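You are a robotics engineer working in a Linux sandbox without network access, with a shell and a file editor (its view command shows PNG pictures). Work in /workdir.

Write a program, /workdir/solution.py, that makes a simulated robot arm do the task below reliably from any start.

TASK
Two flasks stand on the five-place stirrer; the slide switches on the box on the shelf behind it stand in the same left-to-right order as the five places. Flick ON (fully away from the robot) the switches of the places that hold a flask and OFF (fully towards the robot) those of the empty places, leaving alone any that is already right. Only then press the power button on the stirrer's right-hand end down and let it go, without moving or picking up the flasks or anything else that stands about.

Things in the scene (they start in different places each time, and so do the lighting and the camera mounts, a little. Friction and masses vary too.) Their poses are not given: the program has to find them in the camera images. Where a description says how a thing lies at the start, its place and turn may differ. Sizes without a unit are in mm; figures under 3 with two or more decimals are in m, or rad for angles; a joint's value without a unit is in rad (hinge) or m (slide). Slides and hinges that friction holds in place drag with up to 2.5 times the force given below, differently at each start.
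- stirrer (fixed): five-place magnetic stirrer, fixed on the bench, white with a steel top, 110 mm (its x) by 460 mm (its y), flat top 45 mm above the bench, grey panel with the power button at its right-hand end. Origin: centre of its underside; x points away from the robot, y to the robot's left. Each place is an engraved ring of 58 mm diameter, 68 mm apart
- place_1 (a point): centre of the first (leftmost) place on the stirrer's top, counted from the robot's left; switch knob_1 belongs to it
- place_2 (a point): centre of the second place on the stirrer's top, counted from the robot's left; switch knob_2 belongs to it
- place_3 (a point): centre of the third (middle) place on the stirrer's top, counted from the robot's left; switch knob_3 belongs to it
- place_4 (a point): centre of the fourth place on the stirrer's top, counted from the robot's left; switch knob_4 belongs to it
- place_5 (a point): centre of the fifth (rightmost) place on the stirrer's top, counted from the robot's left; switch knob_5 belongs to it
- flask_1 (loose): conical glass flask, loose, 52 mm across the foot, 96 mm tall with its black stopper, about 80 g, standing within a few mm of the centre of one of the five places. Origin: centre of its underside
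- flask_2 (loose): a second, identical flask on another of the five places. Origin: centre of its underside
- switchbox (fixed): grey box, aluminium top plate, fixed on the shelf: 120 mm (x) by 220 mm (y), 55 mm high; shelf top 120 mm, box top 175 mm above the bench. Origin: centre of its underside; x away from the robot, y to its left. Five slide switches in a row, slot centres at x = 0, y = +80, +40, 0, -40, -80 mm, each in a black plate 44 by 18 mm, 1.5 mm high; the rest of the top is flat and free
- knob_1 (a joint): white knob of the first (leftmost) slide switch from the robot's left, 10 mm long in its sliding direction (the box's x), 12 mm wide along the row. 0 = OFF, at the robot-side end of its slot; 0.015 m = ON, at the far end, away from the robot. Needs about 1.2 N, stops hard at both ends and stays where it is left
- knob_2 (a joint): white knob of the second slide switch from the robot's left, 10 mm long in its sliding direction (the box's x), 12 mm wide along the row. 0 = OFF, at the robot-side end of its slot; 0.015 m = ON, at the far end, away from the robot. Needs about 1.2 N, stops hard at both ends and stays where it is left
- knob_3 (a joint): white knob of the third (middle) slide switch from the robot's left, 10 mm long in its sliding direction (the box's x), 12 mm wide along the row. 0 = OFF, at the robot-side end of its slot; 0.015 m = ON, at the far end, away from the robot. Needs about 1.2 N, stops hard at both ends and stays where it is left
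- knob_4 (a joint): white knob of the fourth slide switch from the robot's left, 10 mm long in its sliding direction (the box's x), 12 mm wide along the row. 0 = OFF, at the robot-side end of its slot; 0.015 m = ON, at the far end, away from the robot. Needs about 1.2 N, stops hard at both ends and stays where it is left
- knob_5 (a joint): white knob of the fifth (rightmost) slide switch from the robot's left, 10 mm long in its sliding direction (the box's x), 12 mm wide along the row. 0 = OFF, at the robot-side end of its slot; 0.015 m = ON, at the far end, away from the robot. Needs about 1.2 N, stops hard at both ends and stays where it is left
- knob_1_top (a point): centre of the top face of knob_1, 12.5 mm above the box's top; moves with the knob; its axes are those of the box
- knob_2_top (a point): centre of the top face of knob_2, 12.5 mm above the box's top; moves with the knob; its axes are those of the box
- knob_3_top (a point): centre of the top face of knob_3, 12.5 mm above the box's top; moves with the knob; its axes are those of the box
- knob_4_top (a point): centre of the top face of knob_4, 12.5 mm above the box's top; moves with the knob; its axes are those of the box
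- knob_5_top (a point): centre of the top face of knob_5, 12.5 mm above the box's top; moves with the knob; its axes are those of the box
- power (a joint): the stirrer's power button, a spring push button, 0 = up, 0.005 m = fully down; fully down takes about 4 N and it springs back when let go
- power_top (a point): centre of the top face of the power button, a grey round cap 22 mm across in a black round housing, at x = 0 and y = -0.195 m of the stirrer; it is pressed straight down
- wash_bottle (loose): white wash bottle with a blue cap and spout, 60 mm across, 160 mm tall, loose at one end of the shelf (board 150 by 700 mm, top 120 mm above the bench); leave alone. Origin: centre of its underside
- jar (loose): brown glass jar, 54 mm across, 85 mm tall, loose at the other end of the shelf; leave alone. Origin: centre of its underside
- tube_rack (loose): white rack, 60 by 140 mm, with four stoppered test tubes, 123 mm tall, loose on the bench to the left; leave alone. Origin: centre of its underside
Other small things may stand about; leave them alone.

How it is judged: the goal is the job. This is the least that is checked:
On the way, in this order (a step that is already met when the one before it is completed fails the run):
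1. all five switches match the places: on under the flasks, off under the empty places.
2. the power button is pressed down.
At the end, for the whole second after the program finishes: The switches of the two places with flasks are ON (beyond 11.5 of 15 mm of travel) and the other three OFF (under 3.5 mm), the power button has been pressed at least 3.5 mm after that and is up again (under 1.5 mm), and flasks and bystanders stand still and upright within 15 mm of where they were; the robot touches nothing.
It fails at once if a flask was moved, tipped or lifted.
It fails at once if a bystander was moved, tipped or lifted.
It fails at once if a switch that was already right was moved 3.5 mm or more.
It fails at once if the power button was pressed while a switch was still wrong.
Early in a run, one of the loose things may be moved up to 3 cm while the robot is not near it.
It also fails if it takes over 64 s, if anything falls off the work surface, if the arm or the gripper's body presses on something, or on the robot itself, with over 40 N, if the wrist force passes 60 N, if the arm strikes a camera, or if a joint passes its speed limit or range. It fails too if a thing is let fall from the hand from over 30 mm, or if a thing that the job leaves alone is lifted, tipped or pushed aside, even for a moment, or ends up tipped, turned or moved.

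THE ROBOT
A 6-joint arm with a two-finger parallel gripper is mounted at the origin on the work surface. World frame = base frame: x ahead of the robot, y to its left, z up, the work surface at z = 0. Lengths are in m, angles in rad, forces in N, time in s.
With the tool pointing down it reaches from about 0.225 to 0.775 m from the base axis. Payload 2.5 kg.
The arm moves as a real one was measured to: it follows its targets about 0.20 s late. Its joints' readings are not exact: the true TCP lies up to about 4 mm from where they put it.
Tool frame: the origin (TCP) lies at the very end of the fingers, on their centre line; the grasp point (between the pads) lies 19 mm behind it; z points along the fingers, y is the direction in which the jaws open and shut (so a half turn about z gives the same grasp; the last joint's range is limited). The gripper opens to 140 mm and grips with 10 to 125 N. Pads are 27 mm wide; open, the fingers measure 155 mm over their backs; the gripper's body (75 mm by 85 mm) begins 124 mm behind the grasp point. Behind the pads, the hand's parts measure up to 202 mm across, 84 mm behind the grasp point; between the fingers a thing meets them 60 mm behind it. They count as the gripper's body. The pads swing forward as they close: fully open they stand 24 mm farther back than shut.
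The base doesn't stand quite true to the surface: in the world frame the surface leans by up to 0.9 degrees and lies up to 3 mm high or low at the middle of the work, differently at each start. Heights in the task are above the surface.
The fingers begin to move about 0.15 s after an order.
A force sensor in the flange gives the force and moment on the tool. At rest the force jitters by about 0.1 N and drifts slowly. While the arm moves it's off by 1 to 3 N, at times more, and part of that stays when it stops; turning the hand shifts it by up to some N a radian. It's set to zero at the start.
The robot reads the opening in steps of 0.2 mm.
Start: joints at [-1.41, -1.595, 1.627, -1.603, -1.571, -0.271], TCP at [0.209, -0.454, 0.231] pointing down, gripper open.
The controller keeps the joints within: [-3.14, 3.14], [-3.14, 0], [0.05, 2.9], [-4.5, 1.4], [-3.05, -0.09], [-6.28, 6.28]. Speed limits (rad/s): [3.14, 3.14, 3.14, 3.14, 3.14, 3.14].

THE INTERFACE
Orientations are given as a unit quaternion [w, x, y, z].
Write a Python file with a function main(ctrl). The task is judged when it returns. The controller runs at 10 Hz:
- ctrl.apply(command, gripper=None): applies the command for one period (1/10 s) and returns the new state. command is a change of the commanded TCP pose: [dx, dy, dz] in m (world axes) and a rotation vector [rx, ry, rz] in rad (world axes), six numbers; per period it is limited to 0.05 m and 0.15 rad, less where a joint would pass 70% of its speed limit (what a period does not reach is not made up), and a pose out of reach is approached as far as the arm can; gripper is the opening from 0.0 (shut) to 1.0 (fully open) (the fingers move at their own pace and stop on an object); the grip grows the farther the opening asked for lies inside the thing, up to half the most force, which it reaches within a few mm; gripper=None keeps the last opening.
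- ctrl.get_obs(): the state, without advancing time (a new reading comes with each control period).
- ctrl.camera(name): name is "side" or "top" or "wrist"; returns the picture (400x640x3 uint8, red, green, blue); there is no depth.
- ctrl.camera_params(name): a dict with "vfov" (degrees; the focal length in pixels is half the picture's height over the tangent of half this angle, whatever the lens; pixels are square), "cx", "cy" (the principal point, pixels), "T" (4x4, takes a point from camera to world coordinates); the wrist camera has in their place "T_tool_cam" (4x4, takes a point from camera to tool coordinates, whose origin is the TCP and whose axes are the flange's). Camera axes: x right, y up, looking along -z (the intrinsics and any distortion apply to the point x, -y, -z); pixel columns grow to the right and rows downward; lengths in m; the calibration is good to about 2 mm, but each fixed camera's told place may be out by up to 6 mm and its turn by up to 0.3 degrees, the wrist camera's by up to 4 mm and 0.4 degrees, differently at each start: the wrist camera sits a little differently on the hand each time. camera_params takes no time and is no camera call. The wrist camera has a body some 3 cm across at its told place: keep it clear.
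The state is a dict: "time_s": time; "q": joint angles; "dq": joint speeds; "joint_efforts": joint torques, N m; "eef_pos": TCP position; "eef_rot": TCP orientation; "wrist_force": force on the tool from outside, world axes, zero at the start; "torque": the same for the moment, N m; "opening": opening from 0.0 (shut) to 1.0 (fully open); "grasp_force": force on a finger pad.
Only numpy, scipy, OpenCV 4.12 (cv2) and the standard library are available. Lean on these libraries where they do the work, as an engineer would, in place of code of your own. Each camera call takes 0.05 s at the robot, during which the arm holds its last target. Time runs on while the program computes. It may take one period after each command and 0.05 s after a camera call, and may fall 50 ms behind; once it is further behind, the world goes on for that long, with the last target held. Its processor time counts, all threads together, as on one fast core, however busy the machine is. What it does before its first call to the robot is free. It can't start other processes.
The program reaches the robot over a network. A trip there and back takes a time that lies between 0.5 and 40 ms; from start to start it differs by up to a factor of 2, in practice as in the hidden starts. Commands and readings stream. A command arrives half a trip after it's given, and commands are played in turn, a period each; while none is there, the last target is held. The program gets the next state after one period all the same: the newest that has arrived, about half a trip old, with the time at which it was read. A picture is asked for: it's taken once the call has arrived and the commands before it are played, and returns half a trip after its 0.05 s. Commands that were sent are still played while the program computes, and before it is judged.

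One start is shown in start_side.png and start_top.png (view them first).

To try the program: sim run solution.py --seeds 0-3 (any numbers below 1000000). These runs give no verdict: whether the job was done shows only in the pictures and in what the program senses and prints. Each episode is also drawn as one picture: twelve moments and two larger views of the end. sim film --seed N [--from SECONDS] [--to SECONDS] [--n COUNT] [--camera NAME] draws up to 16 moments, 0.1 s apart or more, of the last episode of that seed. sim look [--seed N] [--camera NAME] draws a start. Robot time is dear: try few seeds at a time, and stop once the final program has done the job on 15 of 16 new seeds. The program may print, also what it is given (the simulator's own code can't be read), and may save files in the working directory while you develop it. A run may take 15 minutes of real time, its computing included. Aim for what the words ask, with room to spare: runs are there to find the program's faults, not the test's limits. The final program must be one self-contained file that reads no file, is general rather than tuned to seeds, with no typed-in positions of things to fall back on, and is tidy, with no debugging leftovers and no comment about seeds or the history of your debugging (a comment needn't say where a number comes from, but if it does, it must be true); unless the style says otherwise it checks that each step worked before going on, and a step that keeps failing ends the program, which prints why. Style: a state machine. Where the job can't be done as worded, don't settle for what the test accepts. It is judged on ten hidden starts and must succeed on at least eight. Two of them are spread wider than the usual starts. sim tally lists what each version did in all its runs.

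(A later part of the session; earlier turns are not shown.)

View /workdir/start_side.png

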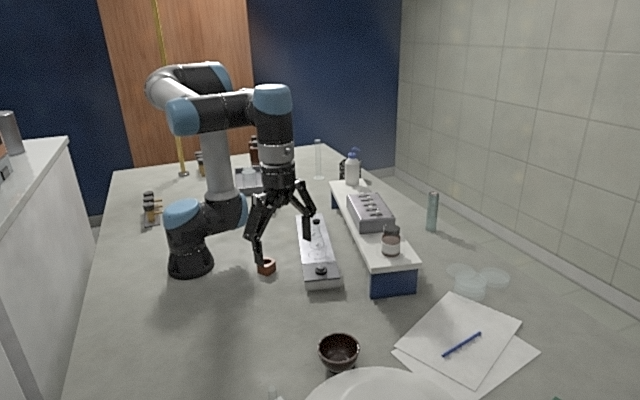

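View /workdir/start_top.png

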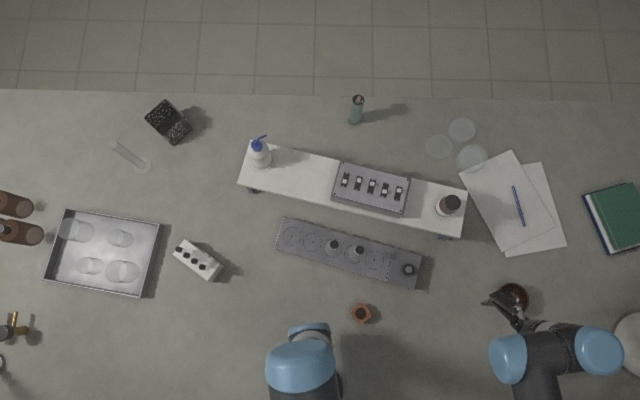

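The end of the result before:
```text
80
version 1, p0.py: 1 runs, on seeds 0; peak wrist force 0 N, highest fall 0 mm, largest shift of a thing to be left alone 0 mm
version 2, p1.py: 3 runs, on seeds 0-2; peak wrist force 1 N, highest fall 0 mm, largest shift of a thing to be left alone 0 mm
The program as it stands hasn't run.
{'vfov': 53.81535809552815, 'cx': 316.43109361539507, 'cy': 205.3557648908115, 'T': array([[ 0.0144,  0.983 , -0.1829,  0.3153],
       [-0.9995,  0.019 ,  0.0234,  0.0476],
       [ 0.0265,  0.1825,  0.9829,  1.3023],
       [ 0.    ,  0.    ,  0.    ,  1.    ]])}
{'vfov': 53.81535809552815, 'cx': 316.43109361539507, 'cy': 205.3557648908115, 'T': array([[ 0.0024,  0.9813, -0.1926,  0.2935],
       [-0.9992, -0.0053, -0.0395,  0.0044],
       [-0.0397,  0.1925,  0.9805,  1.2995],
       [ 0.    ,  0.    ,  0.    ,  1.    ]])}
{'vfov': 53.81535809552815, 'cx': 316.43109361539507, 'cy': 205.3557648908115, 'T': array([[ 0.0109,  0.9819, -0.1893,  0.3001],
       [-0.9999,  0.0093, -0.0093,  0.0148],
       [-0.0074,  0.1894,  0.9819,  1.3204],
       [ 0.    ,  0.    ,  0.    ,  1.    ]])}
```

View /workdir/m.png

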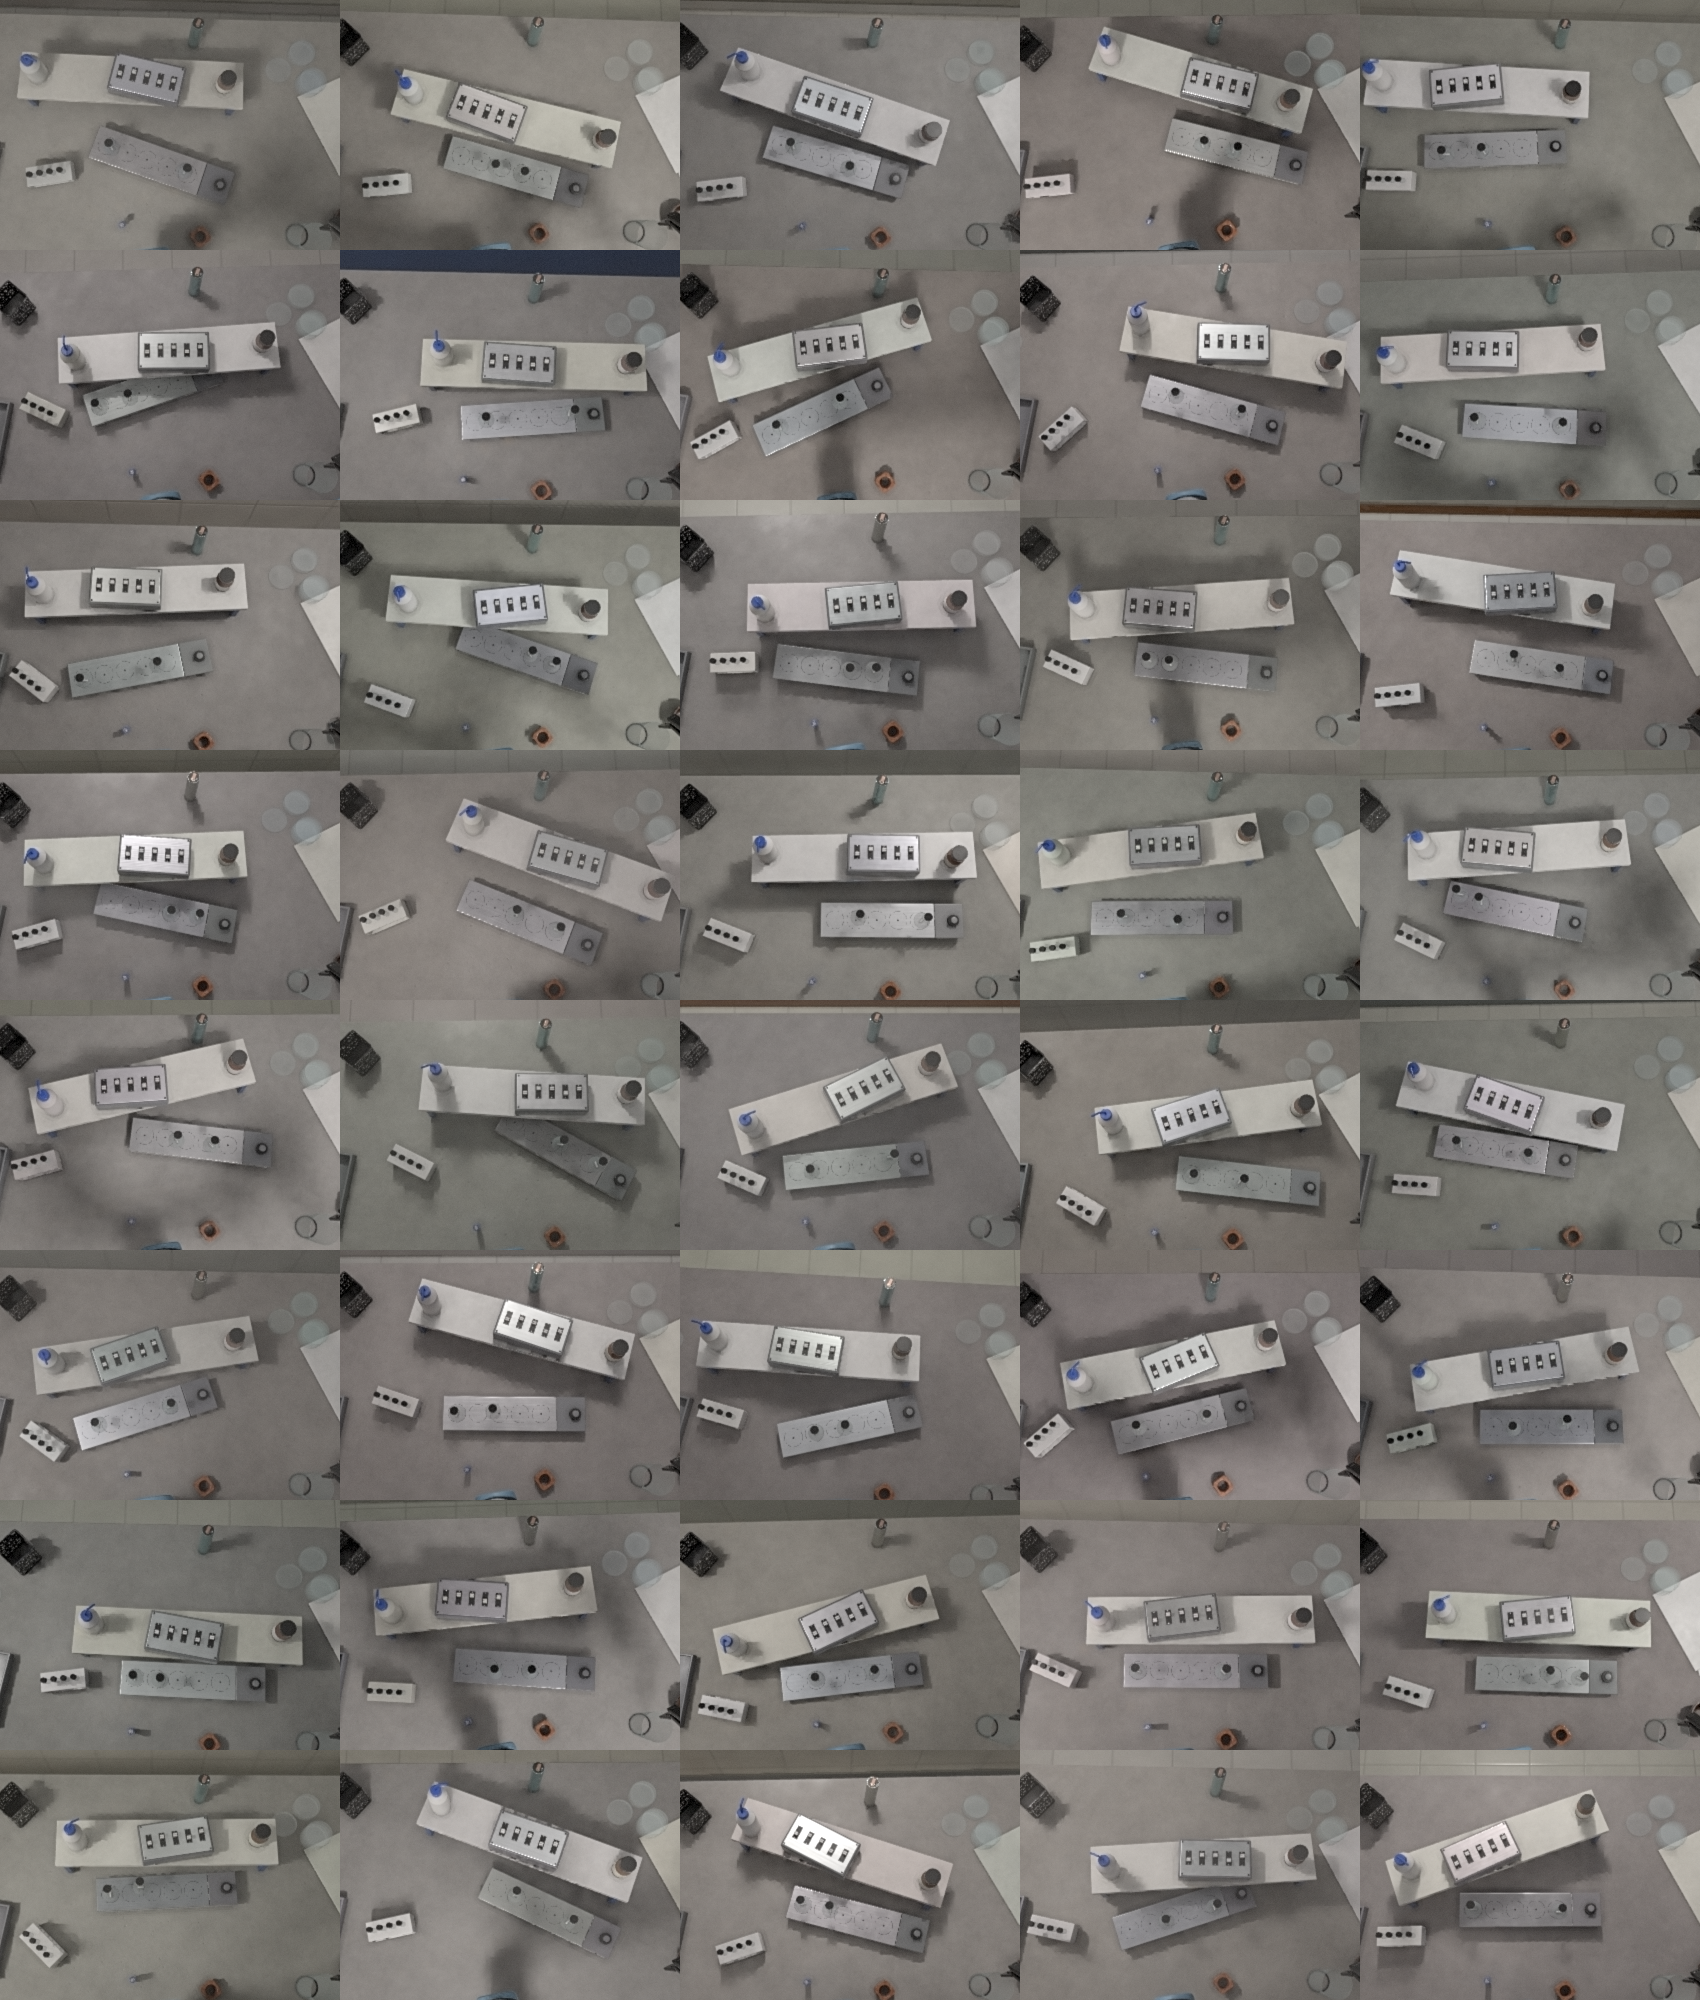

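```bash
cd /workdir; cat > vis.py <<'E'
from dataclasses import dataclass

import cv2
import numpy as np
from scipy import ndimage, optimize
from scipy.spatial.transform import Rotation

cv2.setNumThreads(1)

UP = np.array([0.0, 0.0, 1.0])

# Switch box, in its own frame with z = 0 on its top.
BOX_TOP = 0.175
SLOT_Y = np.array([0.08, 0.04, 0.0, -0.04, -0.08])
PLATE_HALF = (0.022, 0.009)
PLATE_TOP = 0.0015
KNOB_HALF = 0.005
KNOB_TOP = 0.0125
TRAVEL = 0.015

SHELF_TOP = 0.120
SHELF_DEPTH = 0.150

# Stirrer, in its own frame with z = 0 on its top.
STIRRER_TOP = 0.045
STIRRER_HALF = (0.055, 0.230)
PLACE_Y = 0.185 - 0.068 * np.arange(5)
RING_RADIUS = 0.029
PANEL_Y = -0.137
BUTTON_Y = -0.195
HOUSING_TOP = 0.010
STOPPER_Z = 0.092


@dataclass
class Frame:
    """An upright frame: an origin and a turn about the vertical."""
    origin: np.ndarray
    yaw: float

    @property
    def axes(self):
        c, s = np.cos(self.yaw), np.sin(self.yaw)
        return np.array([[c, -s, 0.0], [s, c, 0.0], [0.0, 0.0, 1.0]])

    def point(self, x=0.0, y=0.0, z=0.0):
        """World coordinates of local points; the arguments broadcast."""
        return np.stack(np.broadcast_arrays(x, y, z), axis=-1) @ self.axes.T + self.origin

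    def local(self, point):
        return (point - self.origin) @ self.axes


class View:
    """A picture as log brightness, so that differences don't depend on the lighting."""

    def __init__(self, rgb, params, world_from_cam):
        self.image = np.log(cv2.cvtColor(rgb, cv2.COLOR_RGB2GRAY).astype(np.float32) + 10)
        f = rgb.shape[0] / 2 / np.tan(np.radians(params["vfov"]) / 2)
        intrinsics = np.array([[f, 0, params["cx"]], [0, f, params["cy"]], [0, 0, 1]])
        self.projection = intrinsics @ np.diag([1, -1, -1]) @ np.linalg.inv(world_from_cam)[:3]
        self.eye = world_from_cam[:3, 3]

    def sample(self, points):
        p = points @ self.projection[:, :3].T + self.projection[:, 3]
        return ndimage.map_coordinates(self.image, [p[..., 1] / p[..., 2], p[..., 0] / p[..., 2]],
                                       order=1, mode="nearest")

    def plan(self, frame, z, half, step):
        """The plane at height z of the frame, seen from above: rows along x, columns along y."""
        rows, cols = (round(h / step) for h in half)
        to_world = np.zeros((4, 3))
        to_world[:3, :2] = step * frame.axes[:, [1, 0]]
        to_world[:, 2] = [*frame.point(-rows * step, -cols * step, z), 1.0]
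        return cv2.warpPerspective(self.image, self.projection @ to_world, (2 * cols + 1, 2 * rows + 1),
                                   flags=cv2.INTER_LINEAR | cv2.WARP_INVERSE_MAP,
                                   borderMode=cv2.BORDER_REPLICATE)


def grid(half, step):
    return np.meshgrid(*(step * np.arange(-round(h / step), round(h / step) + 1) for h in half),
                       indexing="ij")


def contrast(image, plus, minus):
    """At every pixel: the mean under the mask `plus` less the mean under the mask `minus`."""
    kernel = plus / plus.sum() - minus / minus.sum()
    return cv2.filter2D(image, -1, kernel.astype(np.float32), borderType=cv2.BORDER_REPLICATE)


def search(score_map, guess, reach, turns, step):
    """The frame near the guess at which score_map(frame) peaks, and the score there."""
    best = (-np.inf, None)
    for turn in turns:
        frame = Frame(guess.origin, guess.yaw + turn)
        scores = score_map(frame)
        x, y = grid(reach, step)
        r, c = (np.array(scores.shape) - x.shape) // 2
        scores = scores[r:r + x.shape[0], c:c + x.shape[1]]
        i = scores.argmax()
        if scores.flat[i] > best[0]:
            best = (scores.flat[i], Frame(frame.point(x.flat[i], y.flat[i]), frame.yaw))
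    return best[1], best[0]


def refine(score, guess):
    """Local maximum of score(frame) over position, height and turn."""
    def frame(v):
        return Frame(guess.point(*(v[:3] * [0.001, 0.001, 0.003])), guess.yaw + 0.01 * v[3])
    fit = optimize.minimize(lambda v: -score(frame(v)), np.zeros(4), method="Nelder-Mead",
                            options={"initial_simplex": np.vstack([np.zeros(4), np.eye(4)]),
                                     "xatol": 0.05, "fatol": 1e-3, "maxfev": 300})
    return frame(fit.x), -fit.fun


def search_box(view, guess, reach, turns, step):
    """Look for the row of five black plates on the bright top."""
    size = (0.036, 0.100)
    x, y = grid(size, step)
    across = np.abs(y[..., None] - SLOT_Y).min(axis=-1)
    plates = (np.abs(x) < PLATE_HALF[0]) & (across < PLATE_HALF[1])
    between = (np.abs(x) < PLATE_HALF[0]) & ~plates
    beyond = np.abs(x) > PLATE_HALF[0] + step / 2

    def score_map(frame):
        plan = view.plan(frame, PLATE_TOP, np.add(reach, size), step)
        return np.minimum(contrast(plan, between, plates), contrast(plan, beyond, plates))
    return search(score_map, guess, reach, turns, step)


def refine_box(view, guess):
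    """Fit the plates' outlines, where neither the knobs nor the screws lie across them."""
    hx, hy = PLATE_HALF
    outline = [(sx * hx, sy * y, sx, 0) for sx in (-1, 1) for sy in (-1, 1) for y in (0.004, 0.0055, 0.007)]
    outline += [(sx * x, sy * hy, 0, sy) for sx in (-1, 1) for sy in (-1, 1) for x in (0.016, 0.018, 0.020)]
    x, y, nx, ny = np.array(outline).T[..., None]
    gap = np.array([-0.0012, -0.0005, 0.0005, 0.0012])[:, None, None]

    def score(frame):
        v = view.sample(frame.point(x + gap * nx, SLOT_Y + y + gap * ny, PLATE_TOP))
        return v[2:].mean() - v[:2].mean()
    return refine(score, guess)


def read_knobs(view, box):
    """Each knob's travel from OFF, and how clearly its white top stands out from the plate."""
    travels = np.arange(-0.003, TRAVEL + 0.003, 0.0001)
    along = np.array([-0.0062, -0.0055, 0.0055, 0.0062, -0.0045, -0.0035, 0.0035, 0.0045])
    x = (travels - TRAVEL / 2)[:, None, None] + along[:, None]
    scores = []
    for slot in SLOT_Y:
        v = view.sample(box.point(x, slot + np.linspace(-0.003, 0.003, 5), KNOB_TOP))
        scores.append(v[:, 4:].mean(axis=(1, 2)) - v[:, :4].mean(axis=(1, 2)))
    return travels[np.argmax(scores, axis=1)], np.max(scores, axis=1)


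def dark_spots(plan, radius, step):
    """How much darker a disc is than what lies around it, at every pixel."""
    r = np.hypot(*grid((2 * radius, 2 * radius), step))
    return contrast(plan, (r > 1.35 * radius) & (r < 1.9 * radius), r < 0.85 * radius)


def search_stirrer(view, guess, reach, turns, step):
    """Look for the stirrer by its rings, edges, button and two stoppers; a part may be hidden."""
    size = np.add(STIRRER_HALF, 0.012)
    half = np.add(reach, size)
    x, y = grid(size, step)
    radius = np.hypot(x[..., None], y[..., None] - PLACE_Y).min(axis=-1)
    off_ring = np.abs(radius - RING_RADIUS)
    off_side = np.abs(np.abs(x) - STIRRER_HALF[0])
    off_end = np.abs(y[..., None] - [STIRRER_HALF[1], PANEL_Y, -STIRRER_HALF[1]]).min(axis=-1)
    within_x, within_y = np.abs(x) < STIRRER_HALF[0] - 0.006, np.abs(y) < STIRRER_HALF[1]

    def line(feature, off, where=True):
        return contrast(np.minimum(feature, 1.0), (off <= 0.7 * step) & where,
                        (off > 2 * step) & (off < 0.012) & where)

    def spots_at(frame, z, spot_radius, places):
        spots = ndimage.maximum_filter(dark_spots(view.plan(frame, z, half, step), spot_radius, step), 3)
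        return [np.roll(np.clip(spots, 0.0, 0.7), -round(place / step), axis=1) for place in places]

    def score_map(frame):
        plan = view.plan(frame, 0.0, half, step)
        grooves = cv2.morphologyEx(plan, cv2.MORPH_BLACKHAT, np.ones((3, 3)))
        slope_x, slope_y = (np.abs(cv2.Sobel(plan, -1, *d, scale=1 / 8)) for d in ((0, 1), (1, 0)))
        stoppers = np.sort(spots_at(frame, STOPPER_Z, 0.011, PLACE_Y), axis=0)
        return (3 * line(grooves / 0.08, off_ring) + line(slope_x / 0.06, off_side, within_y)
                + line(slope_y / 0.06, off_end, within_x) + stoppers[-2]
                + spots_at(frame, HOUSING_TOP, 0.018, [BUTTON_Y])[0])
    return search(score_map, guess, reach, turns, step)


def refine_stirrer(view, guess):
    """Fit the five engraved rings."""
    angle = np.linspace(0, 2 * np.pi, 48, endpoint=False)[:, None]
    radius = RING_RADIUS + np.array([0.0, -0.003, 0.003])[:, None, None]

    def score(frame):
        on, inside, outside = view.sample(frame.point(radius * np.cos(angle), PLACE_Y + radius * np.sin(angle)))
        return np.clip((inside + outside) / 2 - on, -0.25, 0.25).mean()
    return refine(score, guess)


def read_places(view, stirrer):
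    """How clearly a black stopper shows above each place."""
    step = 0.002
    scores = []
    for place in PLACE_Y:
        plan = view.plan(Frame(stirrer.point(y=place), stirrer.yaw), STOPPER_Z, (0.05, 0.05), step)
        near = np.hypot(*grid((0.05, 0.05), step)) < 0.022
        scores.append(dark_spots(plan, 0.011, step)[near].max())
    return np.array(scores)


def find_shelf_edge(view, box):
    """A frame on the top front edge of the shelf, x pointing into the board."""
    step = 0.002
    size = (SHELF_DEPTH + 0.008, 0.24)
    reach = (0.04, 0.0)
    x, y = grid(size, step)
    beside_box = np.abs(y) > 0.125
    inside = beside_box & (x > 0) & (x < SHELF_DEPTH) & (np.abs(x - SHELF_DEPTH / 2) > SHELF_DEPTH / 2 - 0.007)
    outside = beside_box & (x > -0.007) & (np.abs(x - SHELF_DEPTH / 2) > SHELF_DEPTH / 2)
    guess = Frame(box.point(-SHELF_DEPTH / 2, 0.0, SHELF_TOP - BOX_TOP), box.yaw)
    return search(lambda frame: contrast(view.plan(frame, 0.0, np.add(reach, size), step), inside, outside),
                  guess, reach, np.radians(np.arange(-20, 20.1, 1.0)), step)
E
cat > t1.py <<'E'
import pickle,glob,time,sys
from vis import *
par=pickle.load(open('d/p1_0.639_0.096.pkl','rb'))[0][2]
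def px(v,p):
    q=v.projection@np.r_[p,1];return tuple(np.round(q[:2]/q[2]*2+.5).astype(int))
ims=[];R=[]
for f in sorted(glob.glob('L/*.png')):
    b=cv2.imread(f);v=View(b[...,::-1].copy(),par,par['T']);t=time.process_time()
    box,s=search_box(v,Frame(np.array([.6,0,BOX_TOP]),0),(.27,.33),np.radians(np.arange(-45,46,3)),.003)
    t1=time.process_time()
    st,s2=search_stirrer(v,Frame(np.r_[box.origin[:2]*.7,STIRRER_TOP],0),(.2,.28),np.radians(np.arange(-50,51,2)),.003)
    t2=time.process_time()
    sh,s3=find_shelf_edge(v,box);t3=time.process_time()
    gap=-sh.local(st.point(y=BUTTON_Y))[0]
    print(f,np.round(box.origin[:2],2),round(np.degrees(box.yaw)),'%.2f'%s,np.round(st.origin[:2],2),round(np.degrees(st.yaw)),'%.2f %.2f'%(s2,s3),round(np.degrees(sh.yaw-box.yaw)),'gap %.0f'%(gap*1e3),np.round(read_places(v,st),1),'%.2f %.2f %.2f'%(t1-t,t2-t1,t3-t2))
    b=cv2.resize(b,None,fx=2,fy=2)
    for y in SLOT_Y: cv2.circle(b,px(v,box.point(y=y)),2,(0,0,255),-1)
    for y in list(PLACE_Y)+[BUTTON_Y]: cv2.circle(b,px(v,st.point(y=y)),3,(0,0,255),-1)
    cv2.line(b,px(v,sh.point(y=.3)),px(v,sh.point(y=-.3)),(0,255,0))
    ims.append(cv2.resize(b[200:580,440:960],None,fx=.5,fy=.5,interpolation=cv2.INTER_AREA))
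cv2.imwrite('m.png',np.vstack([np.hstack(ims[i:i+8]) for i in range(0,80,8)]))
E
OMP_NUM_THREADS=1 python3 t1.py
```

View /workdir/m.png

```text
L/100.png [0.7  0.06] -12 0.35 [0.45 0.01] -18 1.78 0.31 9 gap 233 [0.7 0.  0.  0.  0.7] 0.16 1.20 0.20
L/101.png [0.6  0.06] -21 0.50 [ 0.43 -0.04] -16 2.27 0.41 7 gap 80 [0.1 0.1 0.8 0.9 0. ] 0.17 1.20 0.18
L/102.png [0.62 0.04] -18 0.49 [0.46 0.03] -16 1.99 0.47 -1 gap 71 [0.  0.3 0.  0.5 0. ] 0.15 1.06 0.17
L/103.png [ 0.69 -0.1 ] -15 0.56 [ 0.5  -0.17] -14 2.34 0.45 -2 gap 90 [0.  1.2 0.  1.2 0. ] 0.15 1.09 0.18
L/104.png [0.68 0.18] 9 0.61 [0.5 0.1] 2 2.33 0.42 -12 gap 88 [0.5 0.1 1.1 0.  0. ] 0.17 1.12 0.19
L/105.png [ 0.63 -0.02] 0 0.57 [0.49 0.17] 18 1.54 0.54 5 gap 13 [1.  0.2 1.2 0.1 0.2] 0.20 1.20 0.20
L/106.png [ 0.59 -0.04] -3 0.45 [ 0.44 -0.09] 4 2.41 0.39 2 gap 67 [0.  0.3 0.1 0.  0. ] 0.20 1.16 0.18
L/107.png [0.65 0.05] 9 0.52 [0.46 0.07] 26 2.27 0.55 8 gap 78 [0.1 0.3 0.  0.  1.1] 0.15 1.14 0.19
L/108.png [ 0.66 -0.14] 0 0.63 [ 0.47 -0.09] -16 2.70 0.45 -9 gap 146 [0.  1.3 0.  0.  1.2] 0.19 1.12 0.18
L/109.png [0.63 0.13] 3 0.52 [ 0.42 -0.03] -2 2.98 0.54 1 gap 170 [1.2 0.  0.  0.1 1.3] 0.16 1.15 0.20
L/110.png [0.68 0.12] -3 0.57 [0.41 0.21] 12 2.26 0.56 6 gap 150 [1.  0.1 1.1 0.  0. ] 0.16 1.18 0.25
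L/111.png [ 0.62 -0.01] 6 0.56 [ 0.48 -0.07] -18 2.86 0.49 -9 gap 118 [0.1 0.1 0.1 1.  1.1] 0.20 1.17 0.19
L/112.png [ 0.62 -0.05] 6 0.51 [ 0.43 -0.01] -6 2.57 0.41 -4 gap 145 [0.1 0.1 0.1 0.8 0.8] 0.16 1.30 0.24
L/113.png [0.61 0.08] -3 0.45 [ 0.45 -0.07] -6 3.21 0.50 8 gap 143 [0.9 1.  0.  0.  0. ] 0.22 1.19 0.18
L/114.png [0.66 0.02] 3 0.37 [ 0.45 -0.05] -8 2.67 0.52 -12 gap 134 [0.  0.7 0.  0.2 0. ] 0.15 1.11 0.19
L/115.png [0.62 0.03] -6 0.59 [ 0.46 -0.  ] -12 2.10 0.51 9 gap 140 [0.1 0.1 0.1 0.6 0.9] 0.16 1.17 0.18
L/116.png [ 0.61 -0.19] -15 0.32 [ 0.43 -0.08] -22 2.49 0.35 -6 gap 143 [0.  0.  0.8 0.  0.9] 0.16 1.12 0.18
L/117.png [ 0.62 -0.11] 0 0.54 [ 0.43 -0.15] 0 2.91 0.48 2 gap 125 [0.  1.1 0.1 0.  1.2] 0.15 1.09 0.17
L/118.png [0.65 0.06] 3 0.40 [0.44 0.07] 0 2.18 0.37 6 gap 162 [0.1 1.  0.1 0.1 0. ] 0.15 1.07 0.17
L/119.png [0.64 0.08] -6 0.49 [0.46 0.03] -12 2.52 0.52 11 gap 167 [1.  1.1 0.  0.  0. ] 0.14 1.05 0.18
L/120.png [0.68 0.11] 6 0.49 [ 0.52 -0.12] -6 2.12 0.42 8 gap 205 [0.  0.  0.4 1.2 0.1] 0.15 1.25 0.24
L/121.png [ 0.66 -0.14] 0 0.49 [ 0.5 -0.2] -30 1.46 0.36 -3 gap 174 [0.4 0.2 0.4 0.  0.7] 0.20 1.42 0.24
L/122.png [ 0.67 -0.06] 27 0.48 [ 0.45 -0.03] 6 2.13 0.38 -8 gap 174 [0.  0.6 0.  0.  0.2] 0.20 1.23 0.24
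L/123.png [ 0.58 -0.02] 18 0.55 [ 0.4 -0.2] -6 2.73 0.52 -10 gap 183 [0.8 0.  1.1 0.  0.1] 0.20 1.27 0.24
L/124.png [0.62 0.07] -18 0.59 [0.5  0.06] -8 2.38 0.56 7 gap 47 [0.  0.3 0.  0.2 1. ] 0.20 1.33 0.17
L/125.png [0.62 0.11] 21 0.35 [0.46 0.06] 18 2.24 0.34 -11 gap 69 [0.4 0.1 0.  0.  0.8] 0.14 1.10 0.18
L/126.png [ 0.71 -0.08] -21 0.56 [ 0.46 -0.03] 0 2.52 0.42 6 gap 135 [1.3 0.  1.3 0.  0.1] 0.15 1.14 0.17
L/127.png [0.63 0.12] -9 0.52 [ 0.42 -0.01] 12 2.27 0.48 5 gap 90 [0.  1.  0.2 0.1 0.1] 0.14 1.23 0.24
L/128.png [0.59 0.02] 24 0.52 [0.43 0.01] 14 2.23 0.65 -12 gap 93 [0.  0.6 0.  0.1 0.9] 0.20 1.35 0.24
L/129.png [ 0.59 -0.  ] 9 0.45 [ 0.41 -0.09] 0 2.38 0.48 2 gap 151 [0.1 1.  0.  0.9 0. ] 0.20 1.16 0.19
L/130.png [ 0.52 -0.05] -9 0.46 [ 0.4  -0.09] -2 2.77 0.40 6 gap 56 [1.3 1.1 0.1 0.  0. ] 0.15 1.21 0.18
L/131.png [0.64 0.1 ] -3 0.42 [ 0.44 -0.06] -4 2.40 0.51 10 gap 186 [0.1 1.  0.  1.6 0. ] 0.15 1.30 0.24
L/132.png [0.57 0.02] 24 0.56 [ 0.41 -0.02] 8 2.14 0.49 -9 gap 119 [0.  1.  0.1 0.  1. ] 0.17 1.41 0.25
L/133.png [0.58 0.01] 6 0.29 [ 0.43 -0.03] 0 2.81 0.41 -5 gap 79 [0.7 0.1 0.  0.  0.8] 0.23 1.48 0.24
L/134.png [ 0.58 -0.04] 6 0.45 [ 0.42 -0.07] -2 2.19 0.59 -8 gap 92 [0.  0.  0.1 0.9 0.7] 0.21 1.44 0.24
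L/135.png [ 0.67 -0.03] 9 0.46 [ 0.53 -0.  ] 4 1.77 0.38 -8 gap 61 [0.8 0.1 0.  0.  0.1] 0.21 1.47 0.26
L/136.png [ 0.67 -0.07] -18 0.51 [ 0.46 -0.14] -24 2.04 0.42 -3 gap 117 [0.  0.8 0.  0.  0.7] 0.22 1.56 0.28
L/137.png [0.65 0.08] -27 0.57 [ 0.44 -0.04] -14 2.32 0.42 9 gap 90 [1.  0.9 0.1 0.  0. ] 0.24 1.62 0.27
L/138.png [ 0.61 -0.09] 0 0.32 [0.46 0.  ] 18 1.89 0.40 4 gap 17 [0.  0.  0.6 0.  0.5] 0.23 1.53 0.26
L/139.png [0.62 0.14] 24 0.55 [ 0.47 -0.02] 0 2.66 0.40 -3 gap 210 [0.6 0.1 0.1 0.  0.9] 0.21 1.55 0.26
L/140.png [ 0.66 -0.06] -24 0.64 [ 0.46 -0.11] -16 1.99 0.47 5 gap 91 [0.  1.3 0.  0.  0.1] 0.20 1.24 0.18
L/141.png [0.65 0.09] -30 0.44 [ 0.43 -0.05] -16 3.05 0.43 14 gap 98 [1.1 0.1 0.1 0.  1. ] 0.21 1.47 0.25
L/142.png [ 0.7  -0.02] -18 0.35 [ 0.43 -0.08] -14 2.52 0.42 -5 gap 121 [0.  0.8 0.1 0.1 0.3] 0.21 1.46 0.21
L/143.png [ 0.6  -0.13] -18 0.43 [ 0.4  -0.09] -6 2.15 0.44 5 gap 113 [0.1 0.9 0.  0.2 1.1] 0.17 1.27 0.19
L/144.png [0.59 0.06] -3 0.42 [ 0.42 -0.09] -6 1.63 0.44 6 gap 141 [0.8 0.  0.  0.5 0. ] 0.16 1.19 0.19
L/145.png [ 0.55 -0.01] -3 0.51 [ 0.45 -0.13] -18 2.10 0.55 13 gap 134 [0.2 0.2 0.1 1.2 1.5] 0.18 1.37 0.20
L/146.png [ 0.68 -0.02] -27 0.51 [ 0.52 -0.09] -14 2.48 0.28 12 gap 62 [0.6 0.7 0.1 0.1 0.1] 0.16 1.21 0.20
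L/147.png [0.68 0.11] 18 0.59 [0.46 0.07] 0 2.46 0.46 4 gap 217 [1.3 0.1 1.  0.  0. ] 0.17 1.25 0.20
L/148.png [0.62 0.03] 12 0.54 [ 0.47 -0.08] 6 1.91 0.59 1 gap 136 [0.4 0.  0.  0.  1. ] 0.17 1.17 0.21
L/149.png [ 0.63 -0.09] -30 0.56 [ 0.42 -0.13] -14 2.87 0.57 8 gap 84 [0.9 0.9 0.  0.1 0. ] 0.17 1.14 0.19
L/150.png [ 0.57 -0.07] -3 0.59 [0.37 0.11] 28 1.94 0.56 -2 gap 38 [0.  0.1 0.9 0.7 0. ] 0.16 1.16 0.22
L/151.png [ 0.6  -0.11] -15 0.37 [ 0.43 -0.07] -22 1.72 0.35 -9 gap 103 [0.1 0.1 0.7 0.1 0. ] 0.18 1.33 0.19
L/152.png [ 0.69 -0.02] -24 0.60 [ 0.48 -0.11] -8 2.12 0.52 12 gap 111 [1.2 0.  0.  0.  1.2] 0.16 1.15 0.18
L/153.png [0.68 0.07] -3 0.42 [ 0.52 -0.03] 16 2.51 0.49 10 gap 66 [0.8 0.  0.  0.9 0. ] 0.17 1.26 0.18
L/154.png [0.69 0.08] 15 0.56 [ 0.5 -0. ] -8 3.10 0.42 -4 gap 187 [0.1 1.2 0.1 1.1 0. ] 0.16 1.16 0.21
L/155.png [ 0.62 -0.11] 0 0.65 [ 0.45 -0.07] -4 2.77 0.51 3 gap 123 [0.  0.  0.  1.3 1.3] 0.17 1.17 0.19
L/156.png [0.61 0.  ] -24 0.53 [ 0.41 -0.15] -24 2.21 0.51 12 gap 133 [0.  1.  0.1 1.2 0.1] 0.16 1.18 0.19
L/157.png [ 0.65 -0.14] -3 0.46 [ 0.46 -0.09] 12 2.31 0.44 -8 gap 52 [0.  0.1 0.3 1.1 0.1] 0.16 1.27 0.19
L/158.png [ 0.63 -0.08] -9 0.37 [0.45 0.1 ] 0 2.41 0.38 -7 gap 106 [0.  0.  0.8 0.1 0.3] 0.18 1.29 0.19
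L/159.png [0.62 0.07] -21 0.56 [0.43 0.  ] -8 2.27 0.47 11 gap 93 [0.1 0.9 0.6 0.1 0. ] 0.16 1.27 0.22
L/160.png [0.65 0.07] 21 0.47 [0.48 0.01] 28 2.42 0.51 2 gap 100 [0.2 0.1 0.  0.  0.9] 0.16 1.15 0.18
L/161.png [ 0.64 -0.15] -6 0.61 [0.47 0.01] -12 2.15 0.54 -3 gap 127 [0.  0.1 0.  1.  0.1] 0.17 1.19 0.19
L/162.png [ 0.62 -0.09] -24 0.43 [ 0.39 -0.12] -2 1.87 0.39 4 gap 84 [0.  0.  0.4 1.  0. ] 0.16 1.19 0.18
L/163.png [0.65 0.09] 24 0.63 [ 0.4  -0.18] -4 1.71 0.48 -9 gap 311 [1.1 0.  0.5 0.  0. ] 0.16 1.14 0.18
L/164.png [0.65 0.08] 0 0.50 [0.52 0.06] 0 2.35 0.58 1 gap 65 [0.  0.  0.  0.4 1.1] 0.16 1.17 0.19
L/165.png [ 0.69 -0.01] -6 0.40 [ 0.51 -0.  ] -12 2.37 0.36 0 gap 130 [0.  0.  0.7 0.  0.2] 0.16 1.20 0.20
L/166.png [0.7  0.06] 9 0.69 [0.46 0.02] -12 2.28 0.47 -8 gap 214 [0.  1.  0.  1.  0.1] 0.19 1.41 0.23
L/167.png [0.65 0.17] -6 0.55 [ 0.45 -0.03] -26 2.23 0.51 7 gap 229 [1.1 0.  0.1 1.1 0.1] 0.19 1.44 0.24
L/168.png [ 0.64 -0.07] -15 0.48 [0.43 0.01] 8 3.12 0.59 -1 gap 68 [1.3 1.4 0.1 0.  0. ] 0.22 1.25 0.19
L/169.png [ 0.65 -0.06] -12 0.43 [0.46 0.01] 20 2.17 0.46 -6 gap 14 [0.8 0.  0.  0.1 0.6] 0.17 1.27 0.19
L/170.png [ 0.61 -0.08] -9 0.53 [0.46 0.  ] -8 2.33 0.46 -7 gap 70 [1.  0.  0.9 0.1 0. ] 0.16 1.18 0.20
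L/171.png [ 0.67 -0.01] 24 0.37 [ 0.45 -0.02] -6 2.09 0.32 -6 gap 236 [0.  0.2 0.8 0.1 0. ] 0.17 1.27 0.19
L/172.png [0.71 0.  ] -6 0.52 [0.49 0.12] 8 2.51 0.53 1 gap 118 [0.  0.9 0.1 1.  0. ] 0.16 1.20 0.21
L/173.png [0.65 0.05] 18 0.44 [ 0.44 -0.04] 8 2.22 0.40 -12 gap 143 [0.6 0.  0.6 0.  0.1] 0.20 1.44 0.25
L/174.png [0.7  0.01] 0 0.41 [0.54 0.  ] 16 2.26 0.43 -11 gap 7 [0.9 0.1 0.3 0.  0. ] 0.21 1.32 0.20
L/175.png [ 0.63 -0.03] -21 0.61 [ 0.42 -0.02] -4 2.51 0.49 10 gap 119 [0.5 0.  0.1 0.2 0. ] 0.17 1.28 0.19
L/176.png [ 0.64 -0.07] 3 0.52 [ 0.45 -0.13] -18 2.29 0.43 -12 gap 141 [0.  0.  0.  0.3 1.3] 0.18 1.40 0.24
L/177.png [0.6  0.07] -15 0.41 [ 0.41 -0.04] -6 1.73 0.42 6 gap 87 [0.  0.  1.1 0.  0.3] 0.17 1.14 0.19
L/178.png [ 0.65 -0.07] -24 0.56 [ 0.43 -0.15] -22 2.12 0.57 4 gap 109 [1.2 0.  0.  0.  1.3] 0.17 1.21 0.19
L/179.png [ 0.63 -0.06] -15 0.56 [0.45 0.06] -10 1.83 0.34 -5 gap 106 [0.  0.  0.1 0.1 1.1] 0.16 1.15 0.18
```

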